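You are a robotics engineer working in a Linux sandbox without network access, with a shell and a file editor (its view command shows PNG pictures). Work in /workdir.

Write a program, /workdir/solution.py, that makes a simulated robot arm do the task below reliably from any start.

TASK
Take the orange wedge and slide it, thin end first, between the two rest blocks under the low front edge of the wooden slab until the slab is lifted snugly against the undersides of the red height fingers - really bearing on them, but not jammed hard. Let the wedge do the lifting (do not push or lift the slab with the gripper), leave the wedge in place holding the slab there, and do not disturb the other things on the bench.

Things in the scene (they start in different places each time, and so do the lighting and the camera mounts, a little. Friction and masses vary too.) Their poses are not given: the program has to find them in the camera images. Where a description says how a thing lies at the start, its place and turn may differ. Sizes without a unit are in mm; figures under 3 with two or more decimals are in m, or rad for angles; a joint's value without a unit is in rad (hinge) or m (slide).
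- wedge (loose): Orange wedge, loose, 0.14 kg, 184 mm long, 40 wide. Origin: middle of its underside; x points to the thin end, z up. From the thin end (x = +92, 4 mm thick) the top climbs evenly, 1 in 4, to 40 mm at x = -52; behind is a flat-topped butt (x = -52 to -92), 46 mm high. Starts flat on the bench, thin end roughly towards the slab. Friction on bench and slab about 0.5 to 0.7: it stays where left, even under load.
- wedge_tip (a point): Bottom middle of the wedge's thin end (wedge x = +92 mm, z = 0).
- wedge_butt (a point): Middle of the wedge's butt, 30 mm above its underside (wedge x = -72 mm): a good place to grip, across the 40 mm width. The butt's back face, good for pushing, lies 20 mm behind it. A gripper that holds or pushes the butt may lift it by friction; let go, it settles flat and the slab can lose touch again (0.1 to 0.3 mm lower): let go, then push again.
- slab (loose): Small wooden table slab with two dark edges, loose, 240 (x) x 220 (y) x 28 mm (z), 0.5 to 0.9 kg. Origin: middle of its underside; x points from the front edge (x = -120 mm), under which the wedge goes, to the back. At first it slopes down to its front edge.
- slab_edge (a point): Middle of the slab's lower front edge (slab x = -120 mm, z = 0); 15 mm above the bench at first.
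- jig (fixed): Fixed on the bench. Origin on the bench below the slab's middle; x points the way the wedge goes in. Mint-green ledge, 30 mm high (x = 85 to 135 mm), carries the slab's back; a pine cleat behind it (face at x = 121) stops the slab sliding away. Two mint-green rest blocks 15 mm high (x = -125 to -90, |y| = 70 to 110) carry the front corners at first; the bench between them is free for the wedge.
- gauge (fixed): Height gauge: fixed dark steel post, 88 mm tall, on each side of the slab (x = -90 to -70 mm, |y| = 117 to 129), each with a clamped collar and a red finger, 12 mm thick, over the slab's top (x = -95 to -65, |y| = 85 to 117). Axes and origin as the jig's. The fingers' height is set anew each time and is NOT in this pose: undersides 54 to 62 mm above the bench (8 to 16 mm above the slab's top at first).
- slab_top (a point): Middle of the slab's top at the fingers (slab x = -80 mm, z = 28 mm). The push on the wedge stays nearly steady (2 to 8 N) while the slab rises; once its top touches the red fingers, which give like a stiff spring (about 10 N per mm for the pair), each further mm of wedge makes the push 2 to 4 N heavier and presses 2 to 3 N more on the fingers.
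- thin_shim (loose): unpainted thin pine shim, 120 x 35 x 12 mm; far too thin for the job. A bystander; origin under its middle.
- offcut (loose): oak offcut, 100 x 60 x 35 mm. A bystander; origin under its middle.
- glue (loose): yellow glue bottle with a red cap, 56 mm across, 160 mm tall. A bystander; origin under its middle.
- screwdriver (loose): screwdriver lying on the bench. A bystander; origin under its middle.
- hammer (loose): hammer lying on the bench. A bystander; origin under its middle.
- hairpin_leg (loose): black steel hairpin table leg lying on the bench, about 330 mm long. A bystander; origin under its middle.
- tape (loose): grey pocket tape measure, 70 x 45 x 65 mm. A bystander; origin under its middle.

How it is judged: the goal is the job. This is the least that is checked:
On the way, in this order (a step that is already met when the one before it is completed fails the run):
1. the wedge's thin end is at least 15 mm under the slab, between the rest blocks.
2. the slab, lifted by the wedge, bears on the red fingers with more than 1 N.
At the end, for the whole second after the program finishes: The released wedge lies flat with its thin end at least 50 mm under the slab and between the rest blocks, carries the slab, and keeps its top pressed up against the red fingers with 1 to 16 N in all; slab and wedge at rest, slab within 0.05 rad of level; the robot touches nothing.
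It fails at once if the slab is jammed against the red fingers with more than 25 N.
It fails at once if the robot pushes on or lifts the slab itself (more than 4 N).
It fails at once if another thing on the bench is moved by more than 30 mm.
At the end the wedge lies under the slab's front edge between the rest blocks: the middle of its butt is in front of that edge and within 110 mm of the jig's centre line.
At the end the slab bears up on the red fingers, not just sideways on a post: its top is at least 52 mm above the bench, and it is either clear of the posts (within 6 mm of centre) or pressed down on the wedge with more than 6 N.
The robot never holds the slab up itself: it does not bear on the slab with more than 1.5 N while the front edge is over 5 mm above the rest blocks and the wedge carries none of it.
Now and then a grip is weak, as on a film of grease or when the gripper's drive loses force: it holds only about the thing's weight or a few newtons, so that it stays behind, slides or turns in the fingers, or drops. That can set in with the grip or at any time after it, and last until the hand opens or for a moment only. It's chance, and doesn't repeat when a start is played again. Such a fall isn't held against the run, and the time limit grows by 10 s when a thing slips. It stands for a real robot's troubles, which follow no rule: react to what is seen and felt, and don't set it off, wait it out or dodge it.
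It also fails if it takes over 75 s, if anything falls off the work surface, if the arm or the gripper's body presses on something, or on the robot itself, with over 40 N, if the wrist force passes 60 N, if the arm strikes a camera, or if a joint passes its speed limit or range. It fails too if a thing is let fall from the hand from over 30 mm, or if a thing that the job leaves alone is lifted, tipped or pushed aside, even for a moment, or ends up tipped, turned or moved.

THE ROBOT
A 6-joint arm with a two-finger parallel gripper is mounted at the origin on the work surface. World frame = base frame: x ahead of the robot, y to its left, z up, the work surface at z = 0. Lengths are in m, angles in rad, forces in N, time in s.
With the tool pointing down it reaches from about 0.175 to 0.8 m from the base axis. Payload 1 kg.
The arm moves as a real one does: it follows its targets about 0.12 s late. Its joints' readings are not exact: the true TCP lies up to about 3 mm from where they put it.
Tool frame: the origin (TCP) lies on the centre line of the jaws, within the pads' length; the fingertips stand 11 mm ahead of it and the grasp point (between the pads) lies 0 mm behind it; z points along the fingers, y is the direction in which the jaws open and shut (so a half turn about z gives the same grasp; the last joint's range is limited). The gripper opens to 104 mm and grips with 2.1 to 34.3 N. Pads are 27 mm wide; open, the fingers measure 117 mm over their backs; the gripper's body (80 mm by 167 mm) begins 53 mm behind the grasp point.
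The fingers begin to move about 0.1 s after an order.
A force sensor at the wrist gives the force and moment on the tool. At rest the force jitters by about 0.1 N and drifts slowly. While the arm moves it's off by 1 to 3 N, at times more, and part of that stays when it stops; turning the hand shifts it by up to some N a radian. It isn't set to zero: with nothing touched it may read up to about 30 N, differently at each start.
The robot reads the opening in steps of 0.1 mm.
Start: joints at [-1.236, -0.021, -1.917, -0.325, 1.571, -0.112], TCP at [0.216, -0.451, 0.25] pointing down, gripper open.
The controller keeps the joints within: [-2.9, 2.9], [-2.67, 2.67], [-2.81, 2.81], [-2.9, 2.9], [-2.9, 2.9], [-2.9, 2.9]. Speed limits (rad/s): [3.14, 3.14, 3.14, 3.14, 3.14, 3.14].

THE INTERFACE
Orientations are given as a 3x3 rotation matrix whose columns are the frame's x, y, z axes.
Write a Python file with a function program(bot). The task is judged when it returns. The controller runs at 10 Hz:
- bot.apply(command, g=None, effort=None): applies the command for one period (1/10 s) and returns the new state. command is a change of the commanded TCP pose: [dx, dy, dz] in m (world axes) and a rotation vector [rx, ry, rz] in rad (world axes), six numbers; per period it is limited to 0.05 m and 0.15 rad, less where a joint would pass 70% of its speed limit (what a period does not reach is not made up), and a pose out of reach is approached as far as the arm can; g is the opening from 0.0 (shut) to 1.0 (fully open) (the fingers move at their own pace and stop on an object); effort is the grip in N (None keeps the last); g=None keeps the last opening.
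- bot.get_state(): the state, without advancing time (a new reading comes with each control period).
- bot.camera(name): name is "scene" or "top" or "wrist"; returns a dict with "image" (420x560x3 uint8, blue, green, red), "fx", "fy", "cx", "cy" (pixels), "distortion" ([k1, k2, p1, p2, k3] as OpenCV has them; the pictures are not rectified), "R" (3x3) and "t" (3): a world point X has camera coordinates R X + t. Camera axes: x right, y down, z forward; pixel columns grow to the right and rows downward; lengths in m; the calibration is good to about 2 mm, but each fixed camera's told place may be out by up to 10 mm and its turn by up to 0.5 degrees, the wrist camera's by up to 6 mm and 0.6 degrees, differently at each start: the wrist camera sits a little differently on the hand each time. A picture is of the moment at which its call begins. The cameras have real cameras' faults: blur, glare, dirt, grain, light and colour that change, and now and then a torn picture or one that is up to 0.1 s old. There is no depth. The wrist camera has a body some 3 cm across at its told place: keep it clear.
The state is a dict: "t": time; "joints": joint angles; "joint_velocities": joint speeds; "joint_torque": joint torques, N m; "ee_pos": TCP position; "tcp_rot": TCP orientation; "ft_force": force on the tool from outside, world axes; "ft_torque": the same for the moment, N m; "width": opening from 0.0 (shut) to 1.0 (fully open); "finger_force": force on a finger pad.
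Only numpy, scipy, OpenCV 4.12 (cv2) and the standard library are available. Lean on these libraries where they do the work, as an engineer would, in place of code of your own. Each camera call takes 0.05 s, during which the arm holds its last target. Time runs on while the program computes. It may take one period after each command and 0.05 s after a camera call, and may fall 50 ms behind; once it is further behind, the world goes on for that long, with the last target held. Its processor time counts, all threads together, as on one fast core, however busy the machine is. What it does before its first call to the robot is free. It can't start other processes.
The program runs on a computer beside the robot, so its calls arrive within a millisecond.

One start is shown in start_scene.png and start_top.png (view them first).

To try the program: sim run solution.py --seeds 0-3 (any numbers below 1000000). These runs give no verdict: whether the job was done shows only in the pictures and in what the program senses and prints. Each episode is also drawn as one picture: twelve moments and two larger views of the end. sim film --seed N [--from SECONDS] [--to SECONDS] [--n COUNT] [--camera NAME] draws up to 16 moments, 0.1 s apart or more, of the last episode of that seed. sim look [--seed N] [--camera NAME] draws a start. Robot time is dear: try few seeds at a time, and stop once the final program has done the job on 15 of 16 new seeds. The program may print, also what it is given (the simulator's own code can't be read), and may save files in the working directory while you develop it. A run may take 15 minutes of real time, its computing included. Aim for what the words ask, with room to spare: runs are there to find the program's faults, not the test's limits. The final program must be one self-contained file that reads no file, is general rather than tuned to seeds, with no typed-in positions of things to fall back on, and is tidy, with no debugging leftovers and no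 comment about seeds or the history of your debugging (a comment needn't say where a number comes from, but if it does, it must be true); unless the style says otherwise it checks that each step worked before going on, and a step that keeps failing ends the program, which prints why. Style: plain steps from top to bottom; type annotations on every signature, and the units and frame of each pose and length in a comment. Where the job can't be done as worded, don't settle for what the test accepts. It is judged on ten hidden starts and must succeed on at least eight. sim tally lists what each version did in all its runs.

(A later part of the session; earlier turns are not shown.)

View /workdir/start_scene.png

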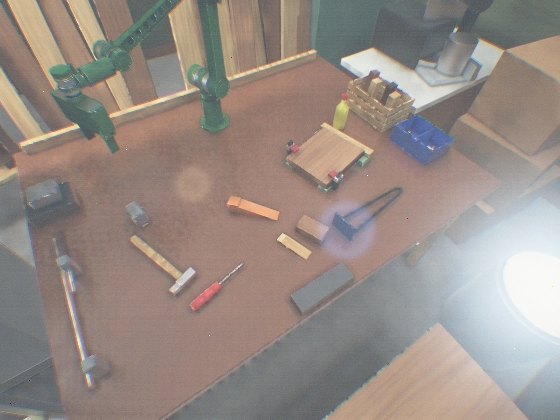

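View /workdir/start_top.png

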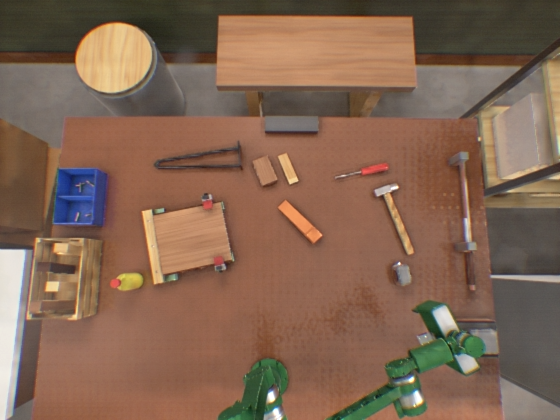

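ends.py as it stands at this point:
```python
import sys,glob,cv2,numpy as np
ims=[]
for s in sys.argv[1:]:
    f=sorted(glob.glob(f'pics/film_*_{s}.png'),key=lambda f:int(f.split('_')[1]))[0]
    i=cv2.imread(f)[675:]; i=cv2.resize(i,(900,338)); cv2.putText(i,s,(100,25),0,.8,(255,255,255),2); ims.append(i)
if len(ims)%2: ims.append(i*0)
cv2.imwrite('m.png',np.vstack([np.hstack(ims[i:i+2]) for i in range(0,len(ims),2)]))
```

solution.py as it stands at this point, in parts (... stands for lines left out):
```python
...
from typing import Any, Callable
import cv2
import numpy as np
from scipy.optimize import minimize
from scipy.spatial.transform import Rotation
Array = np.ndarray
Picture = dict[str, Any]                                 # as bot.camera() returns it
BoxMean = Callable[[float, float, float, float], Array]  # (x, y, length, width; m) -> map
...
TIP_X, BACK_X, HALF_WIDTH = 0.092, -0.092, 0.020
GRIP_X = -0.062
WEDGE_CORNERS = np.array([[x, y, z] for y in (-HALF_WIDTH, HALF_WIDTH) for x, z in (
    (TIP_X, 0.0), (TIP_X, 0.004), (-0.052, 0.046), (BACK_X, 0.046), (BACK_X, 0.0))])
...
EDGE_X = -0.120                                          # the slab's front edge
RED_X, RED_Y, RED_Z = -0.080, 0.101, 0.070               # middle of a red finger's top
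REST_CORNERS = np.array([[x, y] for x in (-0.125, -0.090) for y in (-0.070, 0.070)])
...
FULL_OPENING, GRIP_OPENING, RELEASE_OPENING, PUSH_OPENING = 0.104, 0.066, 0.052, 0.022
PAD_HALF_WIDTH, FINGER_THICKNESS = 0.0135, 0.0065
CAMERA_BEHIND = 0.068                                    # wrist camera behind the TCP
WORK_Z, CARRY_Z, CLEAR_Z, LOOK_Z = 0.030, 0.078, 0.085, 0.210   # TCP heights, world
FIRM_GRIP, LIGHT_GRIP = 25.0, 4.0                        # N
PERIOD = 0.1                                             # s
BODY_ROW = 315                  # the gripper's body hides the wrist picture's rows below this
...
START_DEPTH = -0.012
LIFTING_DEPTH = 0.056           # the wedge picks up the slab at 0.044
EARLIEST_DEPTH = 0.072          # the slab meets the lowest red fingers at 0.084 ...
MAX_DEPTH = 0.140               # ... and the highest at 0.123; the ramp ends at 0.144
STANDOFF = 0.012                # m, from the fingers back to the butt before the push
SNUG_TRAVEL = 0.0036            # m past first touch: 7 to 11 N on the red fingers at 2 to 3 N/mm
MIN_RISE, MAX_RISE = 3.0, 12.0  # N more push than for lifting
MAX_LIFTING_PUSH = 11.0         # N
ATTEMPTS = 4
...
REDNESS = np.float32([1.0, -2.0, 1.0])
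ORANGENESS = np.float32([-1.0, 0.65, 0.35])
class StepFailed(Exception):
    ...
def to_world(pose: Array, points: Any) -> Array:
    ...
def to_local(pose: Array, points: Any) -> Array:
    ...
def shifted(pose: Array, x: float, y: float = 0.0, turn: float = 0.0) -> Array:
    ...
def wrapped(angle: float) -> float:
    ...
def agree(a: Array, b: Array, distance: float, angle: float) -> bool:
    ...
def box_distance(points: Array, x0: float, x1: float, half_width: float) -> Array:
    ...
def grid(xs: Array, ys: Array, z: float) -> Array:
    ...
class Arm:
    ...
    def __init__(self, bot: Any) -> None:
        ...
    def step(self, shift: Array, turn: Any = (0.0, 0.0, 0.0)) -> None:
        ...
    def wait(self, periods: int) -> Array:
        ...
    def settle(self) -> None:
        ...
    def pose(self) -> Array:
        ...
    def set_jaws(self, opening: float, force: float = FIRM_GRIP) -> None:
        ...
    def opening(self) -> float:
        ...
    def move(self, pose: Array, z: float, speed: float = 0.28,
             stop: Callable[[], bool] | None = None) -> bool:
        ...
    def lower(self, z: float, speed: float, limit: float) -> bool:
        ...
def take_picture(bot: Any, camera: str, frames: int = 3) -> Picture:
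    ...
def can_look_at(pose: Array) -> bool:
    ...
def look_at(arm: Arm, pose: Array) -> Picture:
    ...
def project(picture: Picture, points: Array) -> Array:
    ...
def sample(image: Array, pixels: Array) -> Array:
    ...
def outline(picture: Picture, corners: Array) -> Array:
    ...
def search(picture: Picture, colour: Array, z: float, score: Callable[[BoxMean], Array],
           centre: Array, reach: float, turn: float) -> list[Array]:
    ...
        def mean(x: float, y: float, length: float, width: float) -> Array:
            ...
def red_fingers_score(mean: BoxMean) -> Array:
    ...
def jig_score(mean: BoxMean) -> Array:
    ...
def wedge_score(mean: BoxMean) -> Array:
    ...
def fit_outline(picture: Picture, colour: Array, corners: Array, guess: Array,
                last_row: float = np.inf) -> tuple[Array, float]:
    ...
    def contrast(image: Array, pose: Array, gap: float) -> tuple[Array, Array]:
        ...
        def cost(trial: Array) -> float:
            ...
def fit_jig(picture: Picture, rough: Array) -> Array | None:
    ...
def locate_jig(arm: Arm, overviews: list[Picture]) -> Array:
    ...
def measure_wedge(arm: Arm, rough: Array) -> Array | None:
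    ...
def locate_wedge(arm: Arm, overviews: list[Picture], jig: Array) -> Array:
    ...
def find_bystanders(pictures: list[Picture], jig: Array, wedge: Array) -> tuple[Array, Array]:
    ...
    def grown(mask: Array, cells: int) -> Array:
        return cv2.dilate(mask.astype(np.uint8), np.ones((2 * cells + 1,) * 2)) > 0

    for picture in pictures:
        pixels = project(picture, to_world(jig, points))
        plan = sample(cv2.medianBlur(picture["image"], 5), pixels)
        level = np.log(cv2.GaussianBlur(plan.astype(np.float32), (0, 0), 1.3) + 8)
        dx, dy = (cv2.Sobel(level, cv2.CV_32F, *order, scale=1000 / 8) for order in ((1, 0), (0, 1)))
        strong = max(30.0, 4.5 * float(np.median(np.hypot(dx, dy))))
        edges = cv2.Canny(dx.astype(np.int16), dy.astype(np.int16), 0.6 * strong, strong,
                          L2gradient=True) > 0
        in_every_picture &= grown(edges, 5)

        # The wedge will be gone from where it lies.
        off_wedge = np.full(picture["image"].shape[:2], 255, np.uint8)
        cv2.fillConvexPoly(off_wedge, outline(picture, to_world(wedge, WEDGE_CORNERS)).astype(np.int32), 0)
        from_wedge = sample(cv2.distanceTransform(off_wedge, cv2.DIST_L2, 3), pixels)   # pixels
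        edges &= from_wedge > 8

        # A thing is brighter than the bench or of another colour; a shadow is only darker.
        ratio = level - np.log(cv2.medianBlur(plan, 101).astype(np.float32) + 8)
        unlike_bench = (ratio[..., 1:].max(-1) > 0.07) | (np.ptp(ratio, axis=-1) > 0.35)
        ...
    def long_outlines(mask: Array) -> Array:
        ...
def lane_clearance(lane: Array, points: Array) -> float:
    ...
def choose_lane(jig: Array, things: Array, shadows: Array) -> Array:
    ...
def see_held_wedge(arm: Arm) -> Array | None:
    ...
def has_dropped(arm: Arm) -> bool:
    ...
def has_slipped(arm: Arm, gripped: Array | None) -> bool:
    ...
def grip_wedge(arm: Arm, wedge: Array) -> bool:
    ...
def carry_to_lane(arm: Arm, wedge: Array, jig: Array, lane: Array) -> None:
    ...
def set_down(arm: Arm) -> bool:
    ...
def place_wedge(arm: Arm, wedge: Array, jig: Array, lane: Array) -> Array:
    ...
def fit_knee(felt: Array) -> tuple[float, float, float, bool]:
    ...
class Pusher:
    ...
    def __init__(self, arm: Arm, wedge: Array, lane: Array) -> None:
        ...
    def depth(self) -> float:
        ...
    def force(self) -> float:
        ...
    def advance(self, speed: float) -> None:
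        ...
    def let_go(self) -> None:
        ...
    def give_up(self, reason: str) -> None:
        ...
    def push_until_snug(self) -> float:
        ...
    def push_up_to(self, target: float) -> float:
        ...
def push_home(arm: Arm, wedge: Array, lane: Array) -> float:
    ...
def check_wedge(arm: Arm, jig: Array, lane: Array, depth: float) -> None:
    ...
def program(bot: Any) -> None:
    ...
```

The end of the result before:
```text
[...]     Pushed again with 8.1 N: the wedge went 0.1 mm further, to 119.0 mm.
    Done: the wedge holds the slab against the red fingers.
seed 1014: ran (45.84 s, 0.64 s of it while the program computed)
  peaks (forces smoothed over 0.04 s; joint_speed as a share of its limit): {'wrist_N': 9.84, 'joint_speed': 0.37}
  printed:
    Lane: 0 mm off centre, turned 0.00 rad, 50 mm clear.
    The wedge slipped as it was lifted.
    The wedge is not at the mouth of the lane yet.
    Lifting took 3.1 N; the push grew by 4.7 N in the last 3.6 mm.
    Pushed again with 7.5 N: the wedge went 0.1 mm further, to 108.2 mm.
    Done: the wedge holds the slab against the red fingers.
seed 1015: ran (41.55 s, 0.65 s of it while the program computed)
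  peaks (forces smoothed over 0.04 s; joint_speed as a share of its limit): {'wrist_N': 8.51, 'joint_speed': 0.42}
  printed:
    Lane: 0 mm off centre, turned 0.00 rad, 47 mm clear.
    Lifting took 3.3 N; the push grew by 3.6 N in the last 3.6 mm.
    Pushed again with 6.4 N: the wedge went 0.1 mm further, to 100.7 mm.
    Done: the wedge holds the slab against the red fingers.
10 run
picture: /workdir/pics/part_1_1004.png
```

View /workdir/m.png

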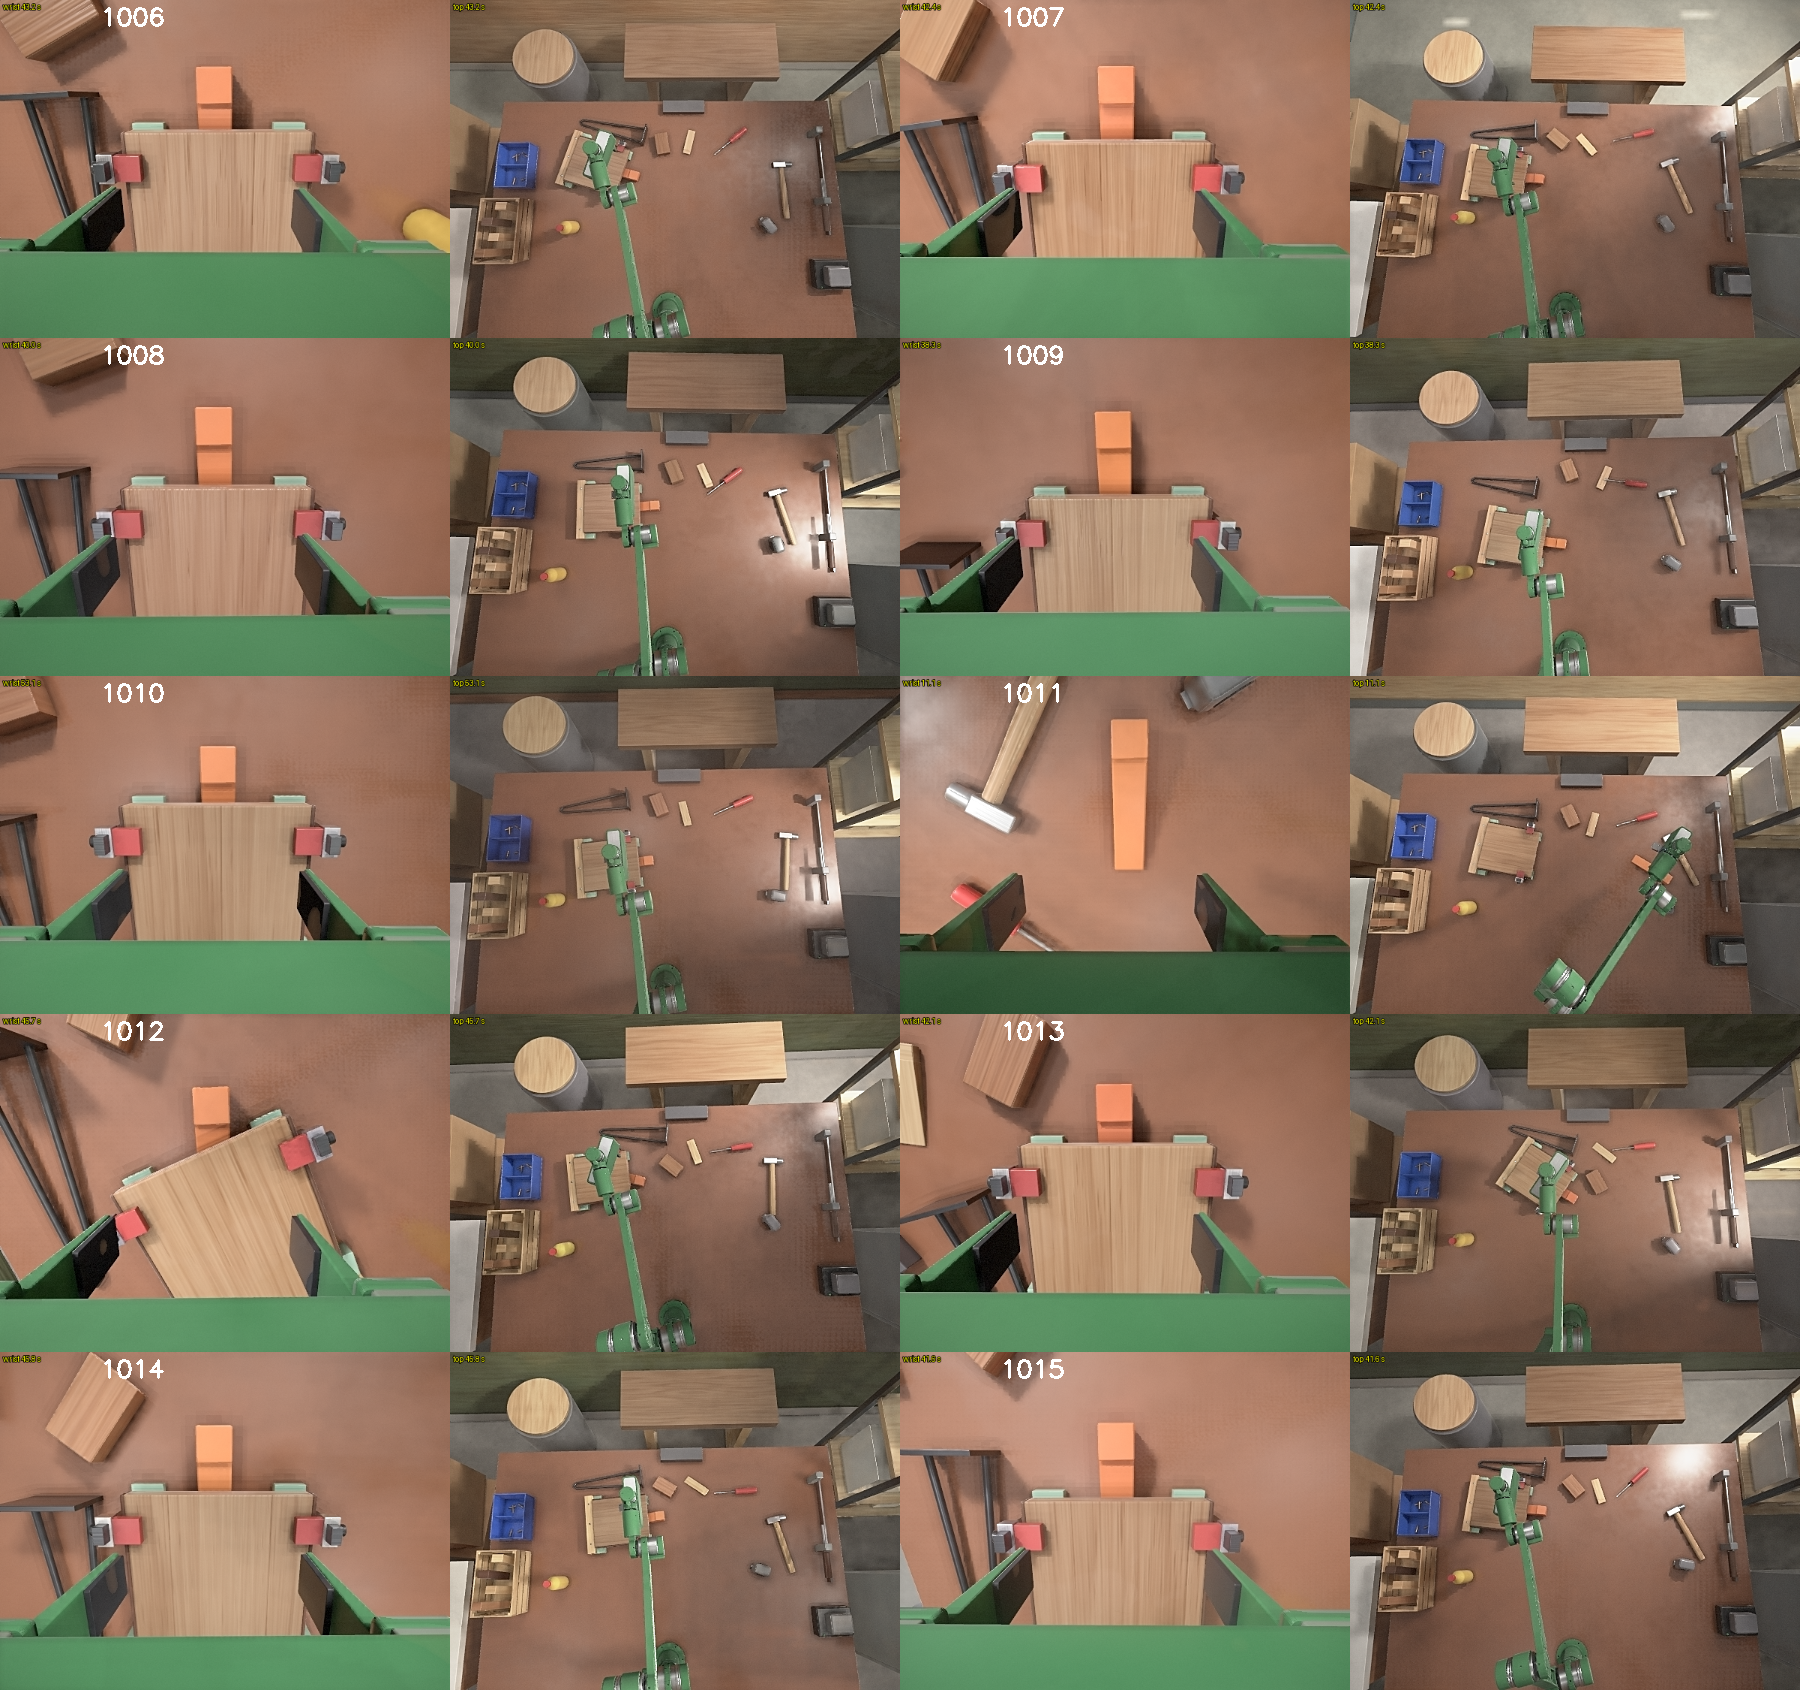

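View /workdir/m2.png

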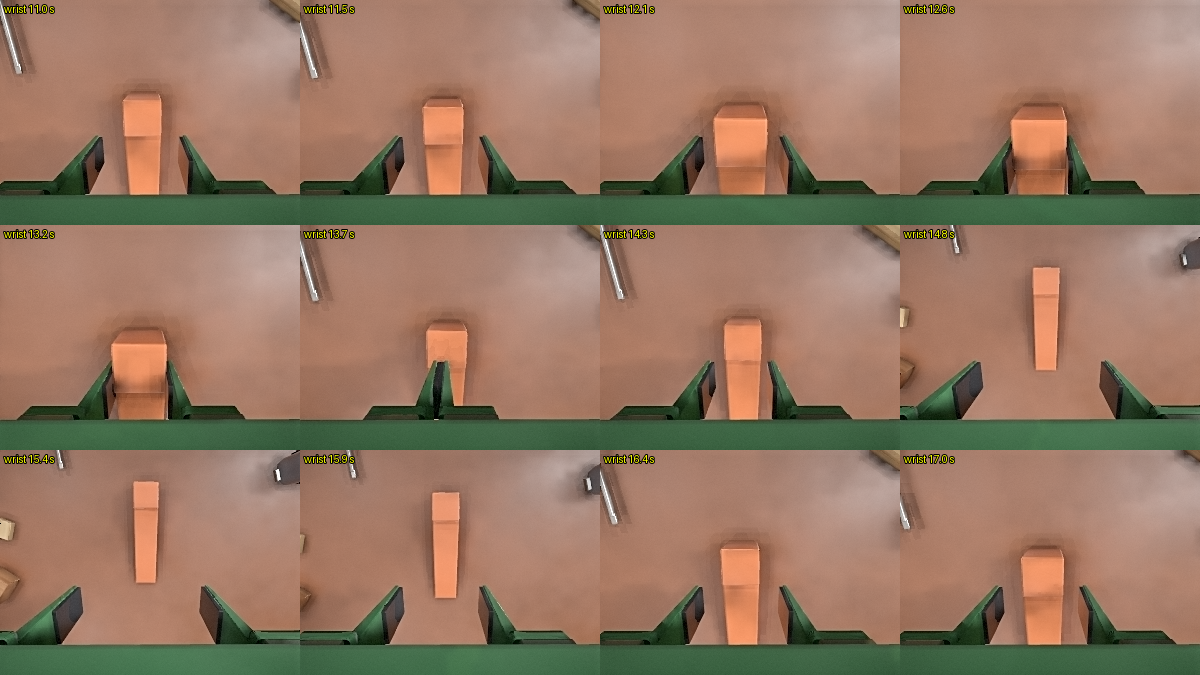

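```bash
cd /workdir; cp solution.py v_15of16.py; cat solution.py wrap.txt > dev.py; sim run dev.py --seeds 1011 | tail -5
cat > t_l.py <<'E'
import solution as S,pickle,sys,numpy as np,cv2
rows=[]
for fn in sys.argv[1:]:
    log,pics=pickle.load(open(fn,'rb')); W=[p for n,t,p in pics if n=='wrist']
    if len(W)==7 and '1011' not in fn and fn[-10:] in('127888.pkl','189971.pkl'): continue
    j=None
    for v in (pics[0][2],pics[1][2]):
        if j is None: j=S.fit_jig(W[0],S.search(v,S.REDNESS,.065,S.jig_score,np.array([.45,0,0]),.48,np.pi)[0])
    for p in W[4:7]:
        c=-p['R'].T@p['t']; h=np.arctan2(p['R'][1,1],p['R'][1,0])
        w,q=S.fit_outline(p,S.ORANGENESS,S.WEDGE_CORNERS,S.search(p,S.ORANGENESS,.025,S.wedge_score,np.r_[c[:2],h],.15,1.4)[0])
        if q>.8: break
    P,Q=S.find_bystanders(W[1:4],j,w); print(fn,len(P),len(Q),end=' ')
    try: S.choose_lane(j,P,Q)
    except S.StepFailed as e: print(e)
    ims=[p['image'].copy() for p in W[1:4]]
    for X,c in((Q,(255,255,0)),(P,(255,0,0))):
        for u in S.project(W[3],S.to_world(j,np.c_[X,0*X[:,0]])).round().astype(int): cv2.circle(ims[2],tuple(u),0,c)
    rows.append(np.hstack(ims)[:310])
cv2.imwrite('m.png',np.vstack(rows))
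E
python3 t_l.py data/$(ls -t data | head -1)
```

View /workdir/m.png

```text
  printed:
    Stopped: other things block every way in between the rest blocks.
    data/r_6074861.pkl
seed 1011 drawn, picture: /workdir/pics/film_32_1011.png
1 run
data/r_6074861.pkl 475 1221 other things block every way in between the rest blocks
```

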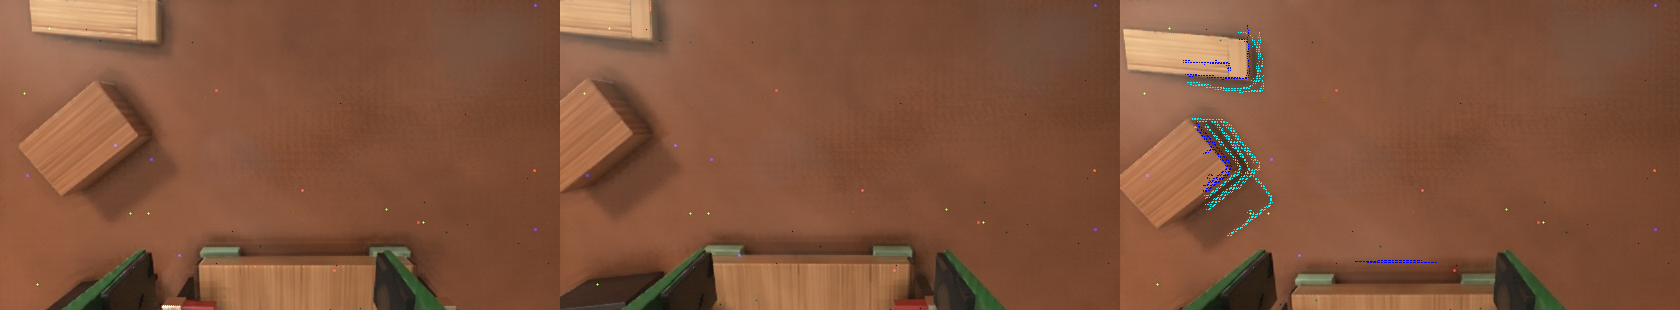

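```bash
cd /workdir; python3 - <<'E'
s=open('solution.py').read()
s=s.replace('''        ratio = level - np.log(cv2.medianBlur(plan, 101).astype(np.float32) + 8)
''','''        mirrored = cv2.copyMakeBorder(plan, 50, 50, 50, 50, cv2.BORDER_REFLECT)
        bench = cv2.medianBlur(mirrored, 101)[50:-50, 50:-50]
        ratio = level - np.log(bench.astype(np.float32) + 8)
''')
open('solution.py','w').write(s)
E
python3 t_l.py data/r_*.pkl
```

View /workdir/m.png

```text
data/r_106443.pkl 0 0 Lane: 0 mm off centre, turned 0.00 rad, 50 mm clear.
data/r_208529.pkl 925 1616 Lane: -45 mm off centre, turned 0.00 rad, 5 mm clear.
data/r_2351789.pkl 0 0 Lane: 0 mm off centre, turned 0.00 rad, 50 mm clear.
data/r_5379362.pkl 53 0 Lane: 0 mm off centre, turned 0.00 rad, 50 mm clear.
data/r_5872837.pkl 340 733 Lane: 0 mm off centre, turned 0.00 rad, 50 mm clear.
data/r_6074861.pkl 381 1221 Lane: 0 mm off centre, turned 0.00 rad, 50 mm clear.
data/r_878253.pkl 557 1466 Lane: 29 mm off centre, turned -0.42 rad, 19 mm clear.
```

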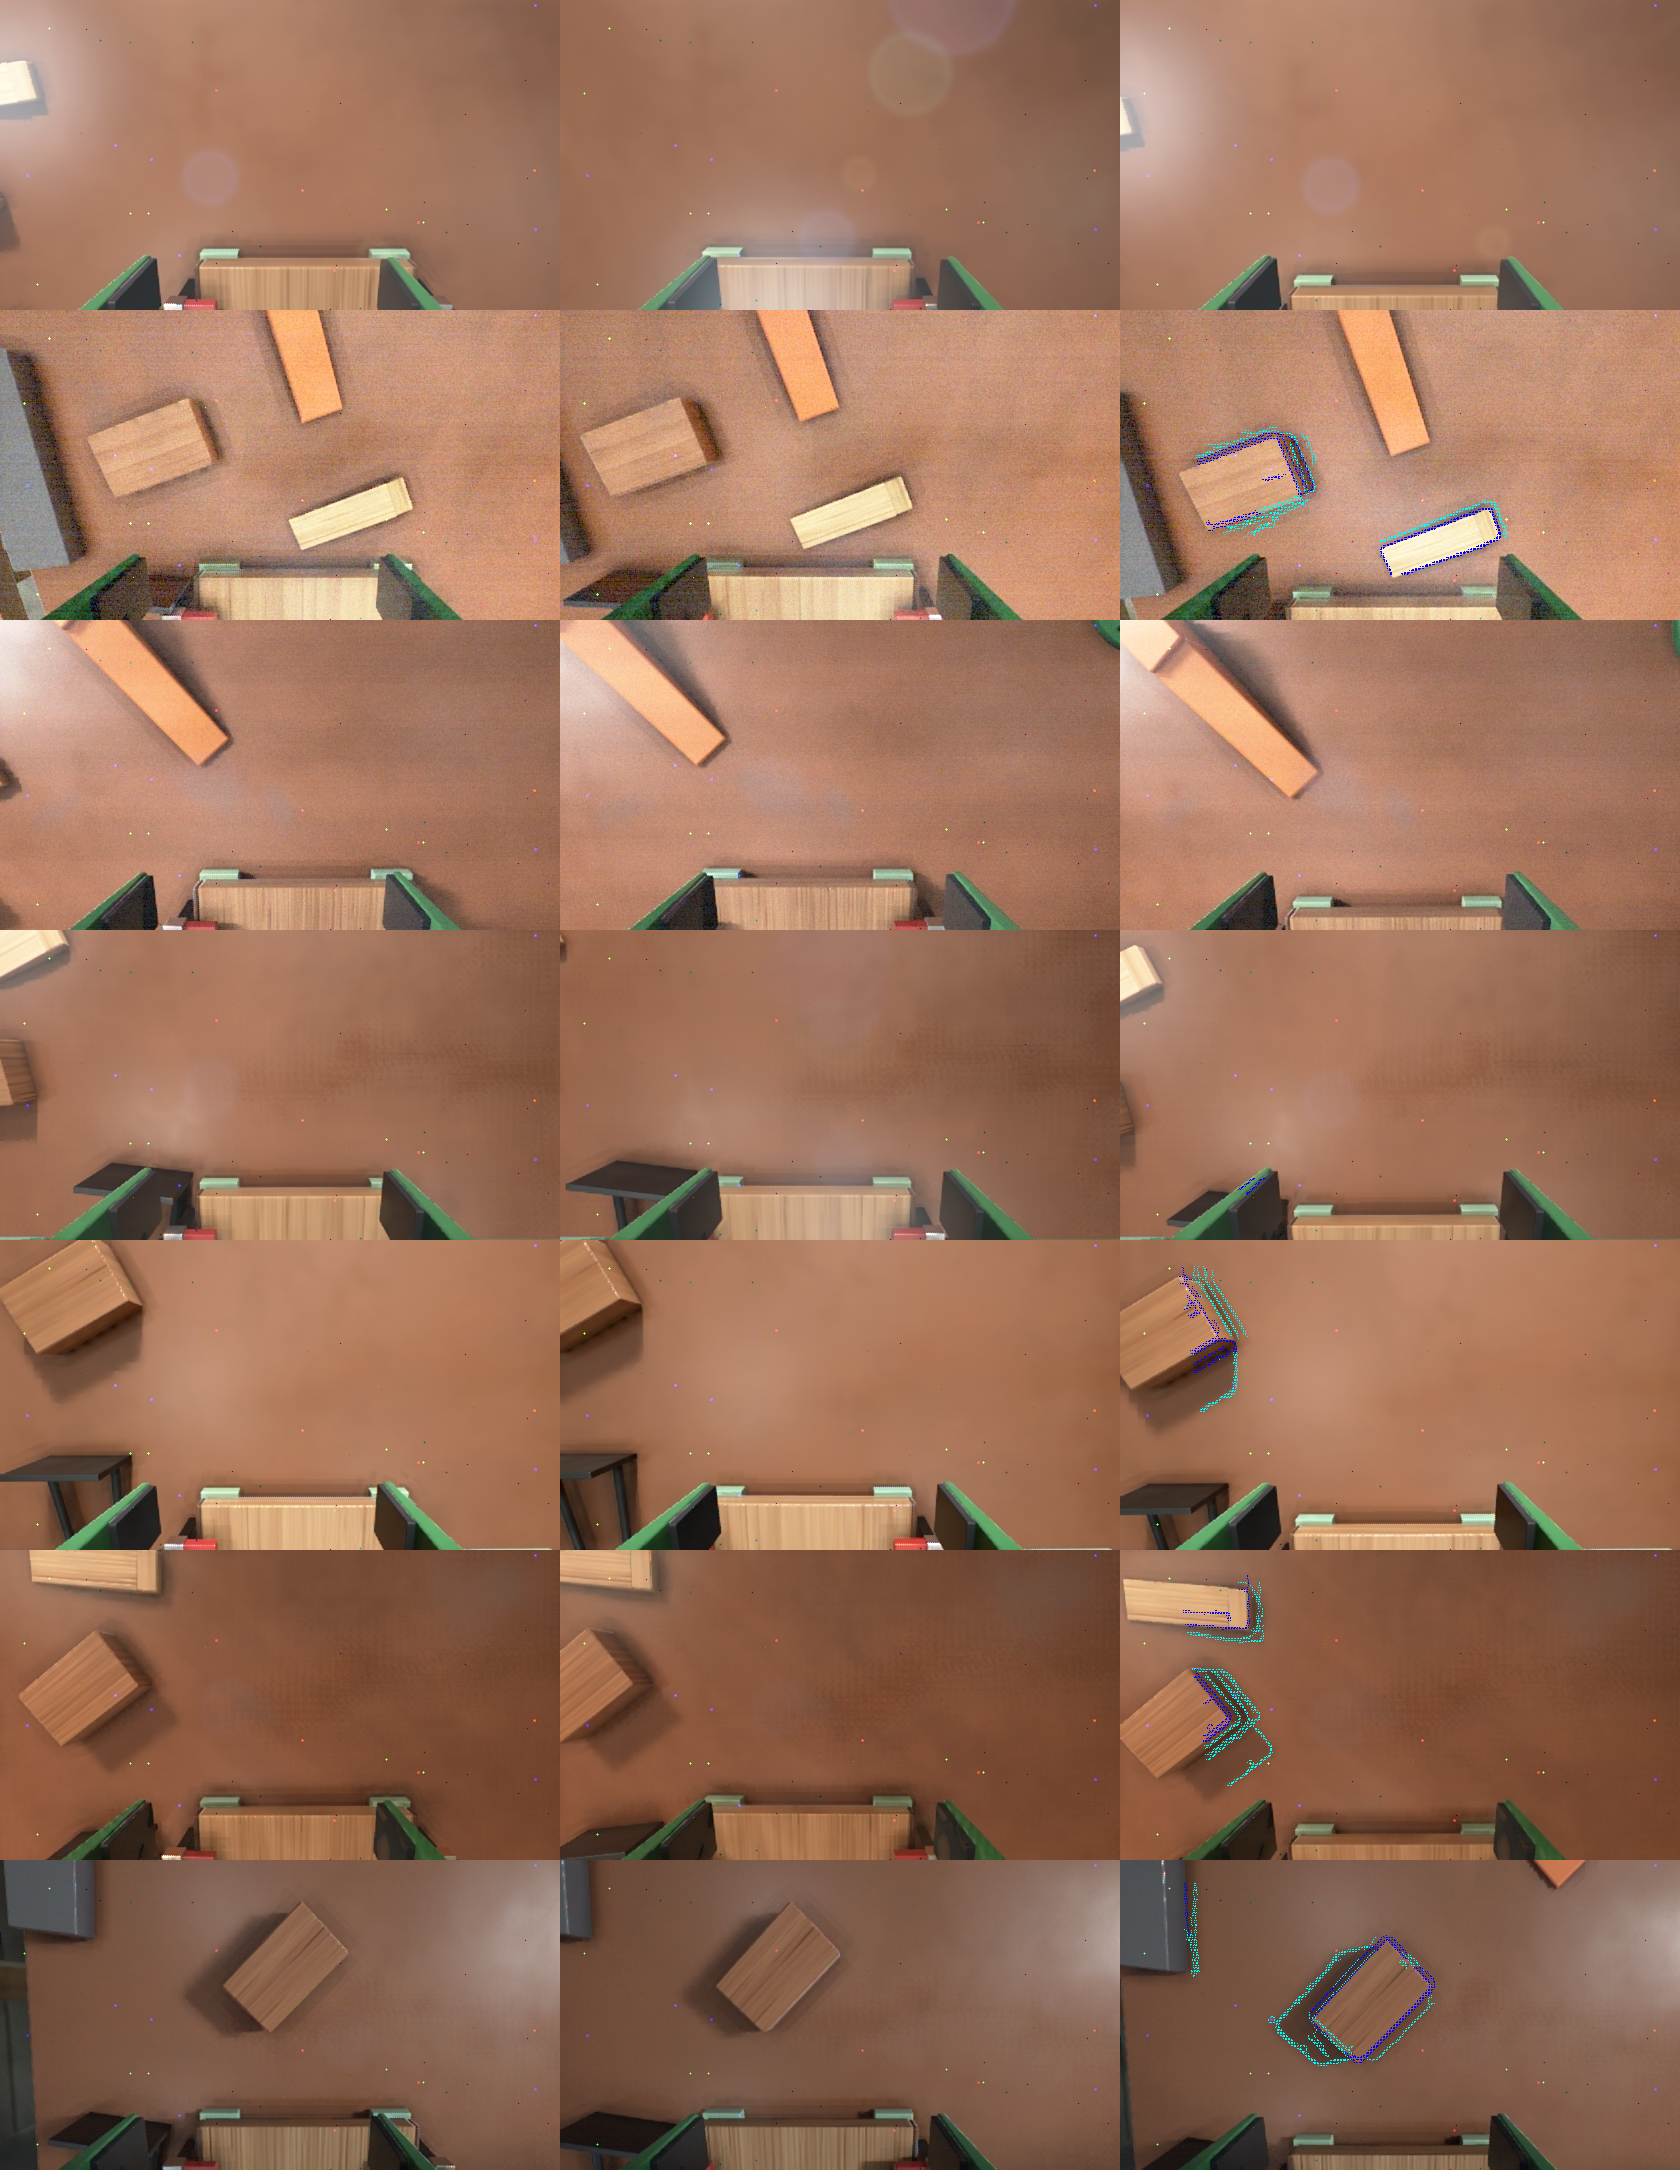

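```bash
cd /workdir; sim run solution.py --seeds 2000-2007 | grep -v -e drawn -e printed: | sed 's/(forces smoothed.*limit)//'; python3 ends.py $(seq 2000 2007)
```

View /workdir/m.png

```text
seed 2000: ran (41.16 s, 0.66 s of it while the program computed)
  peaks : {'wrist_N': 8.99, 'joint_speed': 0.41}
    Lane: 0 mm off centre, turned 0.00 rad, 50 mm clear.
    Lifting took 2.6 N; the push grew by 3.3 N in the last 3.6 mm.
    Pushed again with 5.7 N: the wedge went 0.1 mm further, to 104.0 mm.
    Done: the wedge holds the slab against the red fingers.
seed 2001: ran (39.65 s, 0.65 s of it while the program computed)
  peaks : {'wrist_N': 7.31, 'joint_speed': 0.32}
    Lane: 0 mm off centre, turned 0.00 rad, 27 mm clear.
    Lifting took 3.3 N; the push grew by 3.6 N in the last 3.7 mm.
    Pushed again with 6.6 N: the wedge went 0.3 mm further, to 92.5 mm.
    Done: the wedge holds the slab against the red fingers.
seed 2002: ran (42.57 s, 0.67 s of it while the program computed)
  peaks : {'wrist_N': 7.4, 'joint_speed': 0.36}
    Lane: 0 mm off centre, turned 0.00 rad, 50 mm clear.
    Lifting took 2.5 N; the push grew by 4.2 N in the last 3.7 mm.
    Pushed again with 6.3 N: the wedge went 0.4 mm further, to 117.0 mm.
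    Done: the wedge holds the slab against the red fingers.
seed 2003: ran (39.89 s, 0.69 s of it while the program computed)
  peaks : {'wrist_N': 6.55, 'joint_speed': 0.37}
    Lane: 0 mm off centre, turned 0.00 rad, 32 mm clear.
    Lifting took 3.1 N; the push grew by 3.5 N in the last 3.6 mm.
    Pushed again with 6.5 N: the wedge went 0.1 mm further, to 97.5 mm.
    Done: the wedge holds the slab against the red fingers.
seed 2004: ran (42.58 s, 0.57 s of it while the program computed)
  peaks : {'wrist_N': 14.18, 'joint_speed': 0.49}
    Lane: 0 mm off centre, turned 0.00 rad, 50 mm clear.
    Lifting took 5.1 N; the push grew by 6.4 N in the last 3.6 mm.
    Pushed again with 11.1 N: the wedge went 0.3 mm further, to 111.0 mm.
    Done: the wedge holds the slab against the red fingers.
seed 2005: ran (72.58 s, 0.62 s of it while the program computed)
  peaks : {'wrist_N': 8.32, 'joint_speed': 0.34}
    Lane: 5 mm off centre, turned -0.10 rad, 18 mm clear.
    The wedge slipped as it was lifted.
    The wedge is not at the mouth of the lane yet.
    The wedge slipped as it was lifted.
    The wedge is not at the mouth of the lane yet.
    The wedge slipped as it was lifted.
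    The wedge is not at the mouth of the lane yet.
    Lifting took 3.2 N; the push grew by 5.2 N in the last 3.8 mm.
    Pushed again with 8.1 N: the wedge went -0.0 mm further, to 129.7 mm.
    Done: the wedge holds the slab against the red fingers.
seed 2006: ran (44.27 s, 0.57 s of it while the program computed)
  peaks : {'wrist_N': 11.96, 'joint_speed': 0.54}
    Lane: 5 mm off centre, turned 0.00 rad, 45 mm clear.
    Lifting took 3.6 N; the push grew by 5.8 N in the last 3.6 mm.
    Pushed again with 9.5 N: the wedge went 0.1 mm further, to 121.7 mm.
    Done: the wedge holds the slab against the red fingers.
seed 2007: ran (38.3 s, 0.6 s of it while the program computed)
  peaks : {'wrist_N': 9.35, 'joint_speed': 0.5}
    Lane: 0 mm off centre, turned 0.00 rad, 50 mm clear.
    Lifting took 3.1 N; the push grew by 4.1 N in the last 3.7 mm.
    Pushed again with 7.0 N: the wedge went 0.1 mm further, to 88.8 mm.
    Done: the wedge holds the slab against the red fingers.
8 run
```

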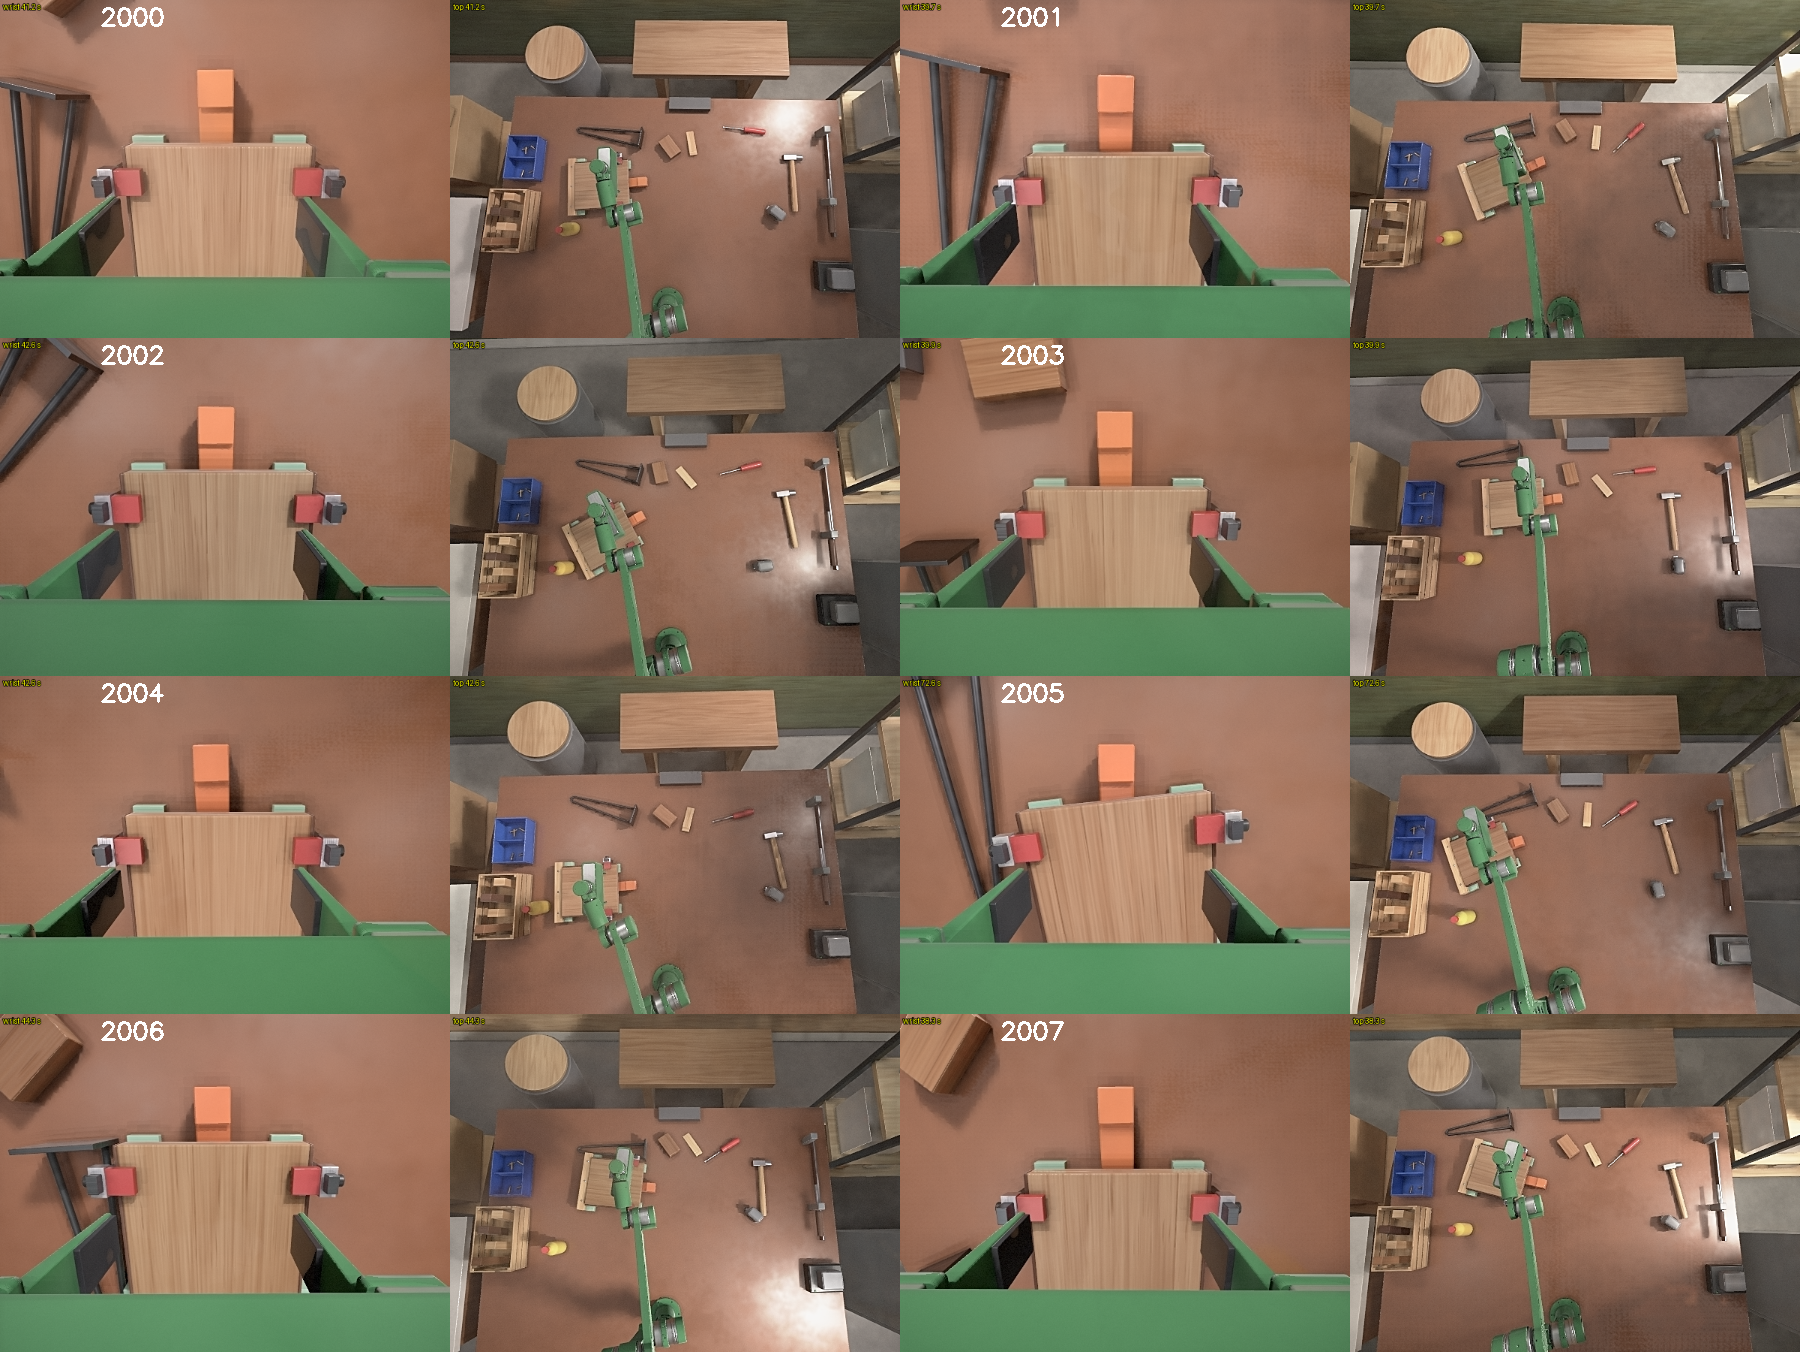

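```bash
cd /workdir; a=$(sim film --seed 2005 --from 11 --to 16.5 --n 12 --camera wrist | awk '{print $2}'); b=$(sim film --seed 1010 --from 11 --to 16.5 --n 12 --camera wrist| awk '{print $2}'); c=$(sim film --seed 1014 --from 10.5 --to 16 --n 12 --camera wrist| awk '{print $2}'); python3 -c "
import cv2,numpy as np
cv2.imwrite('m.png',np.vstack([cv2.imread(f) for f in ('$a','$b','$c')]))"
```

View /workdir/m.png

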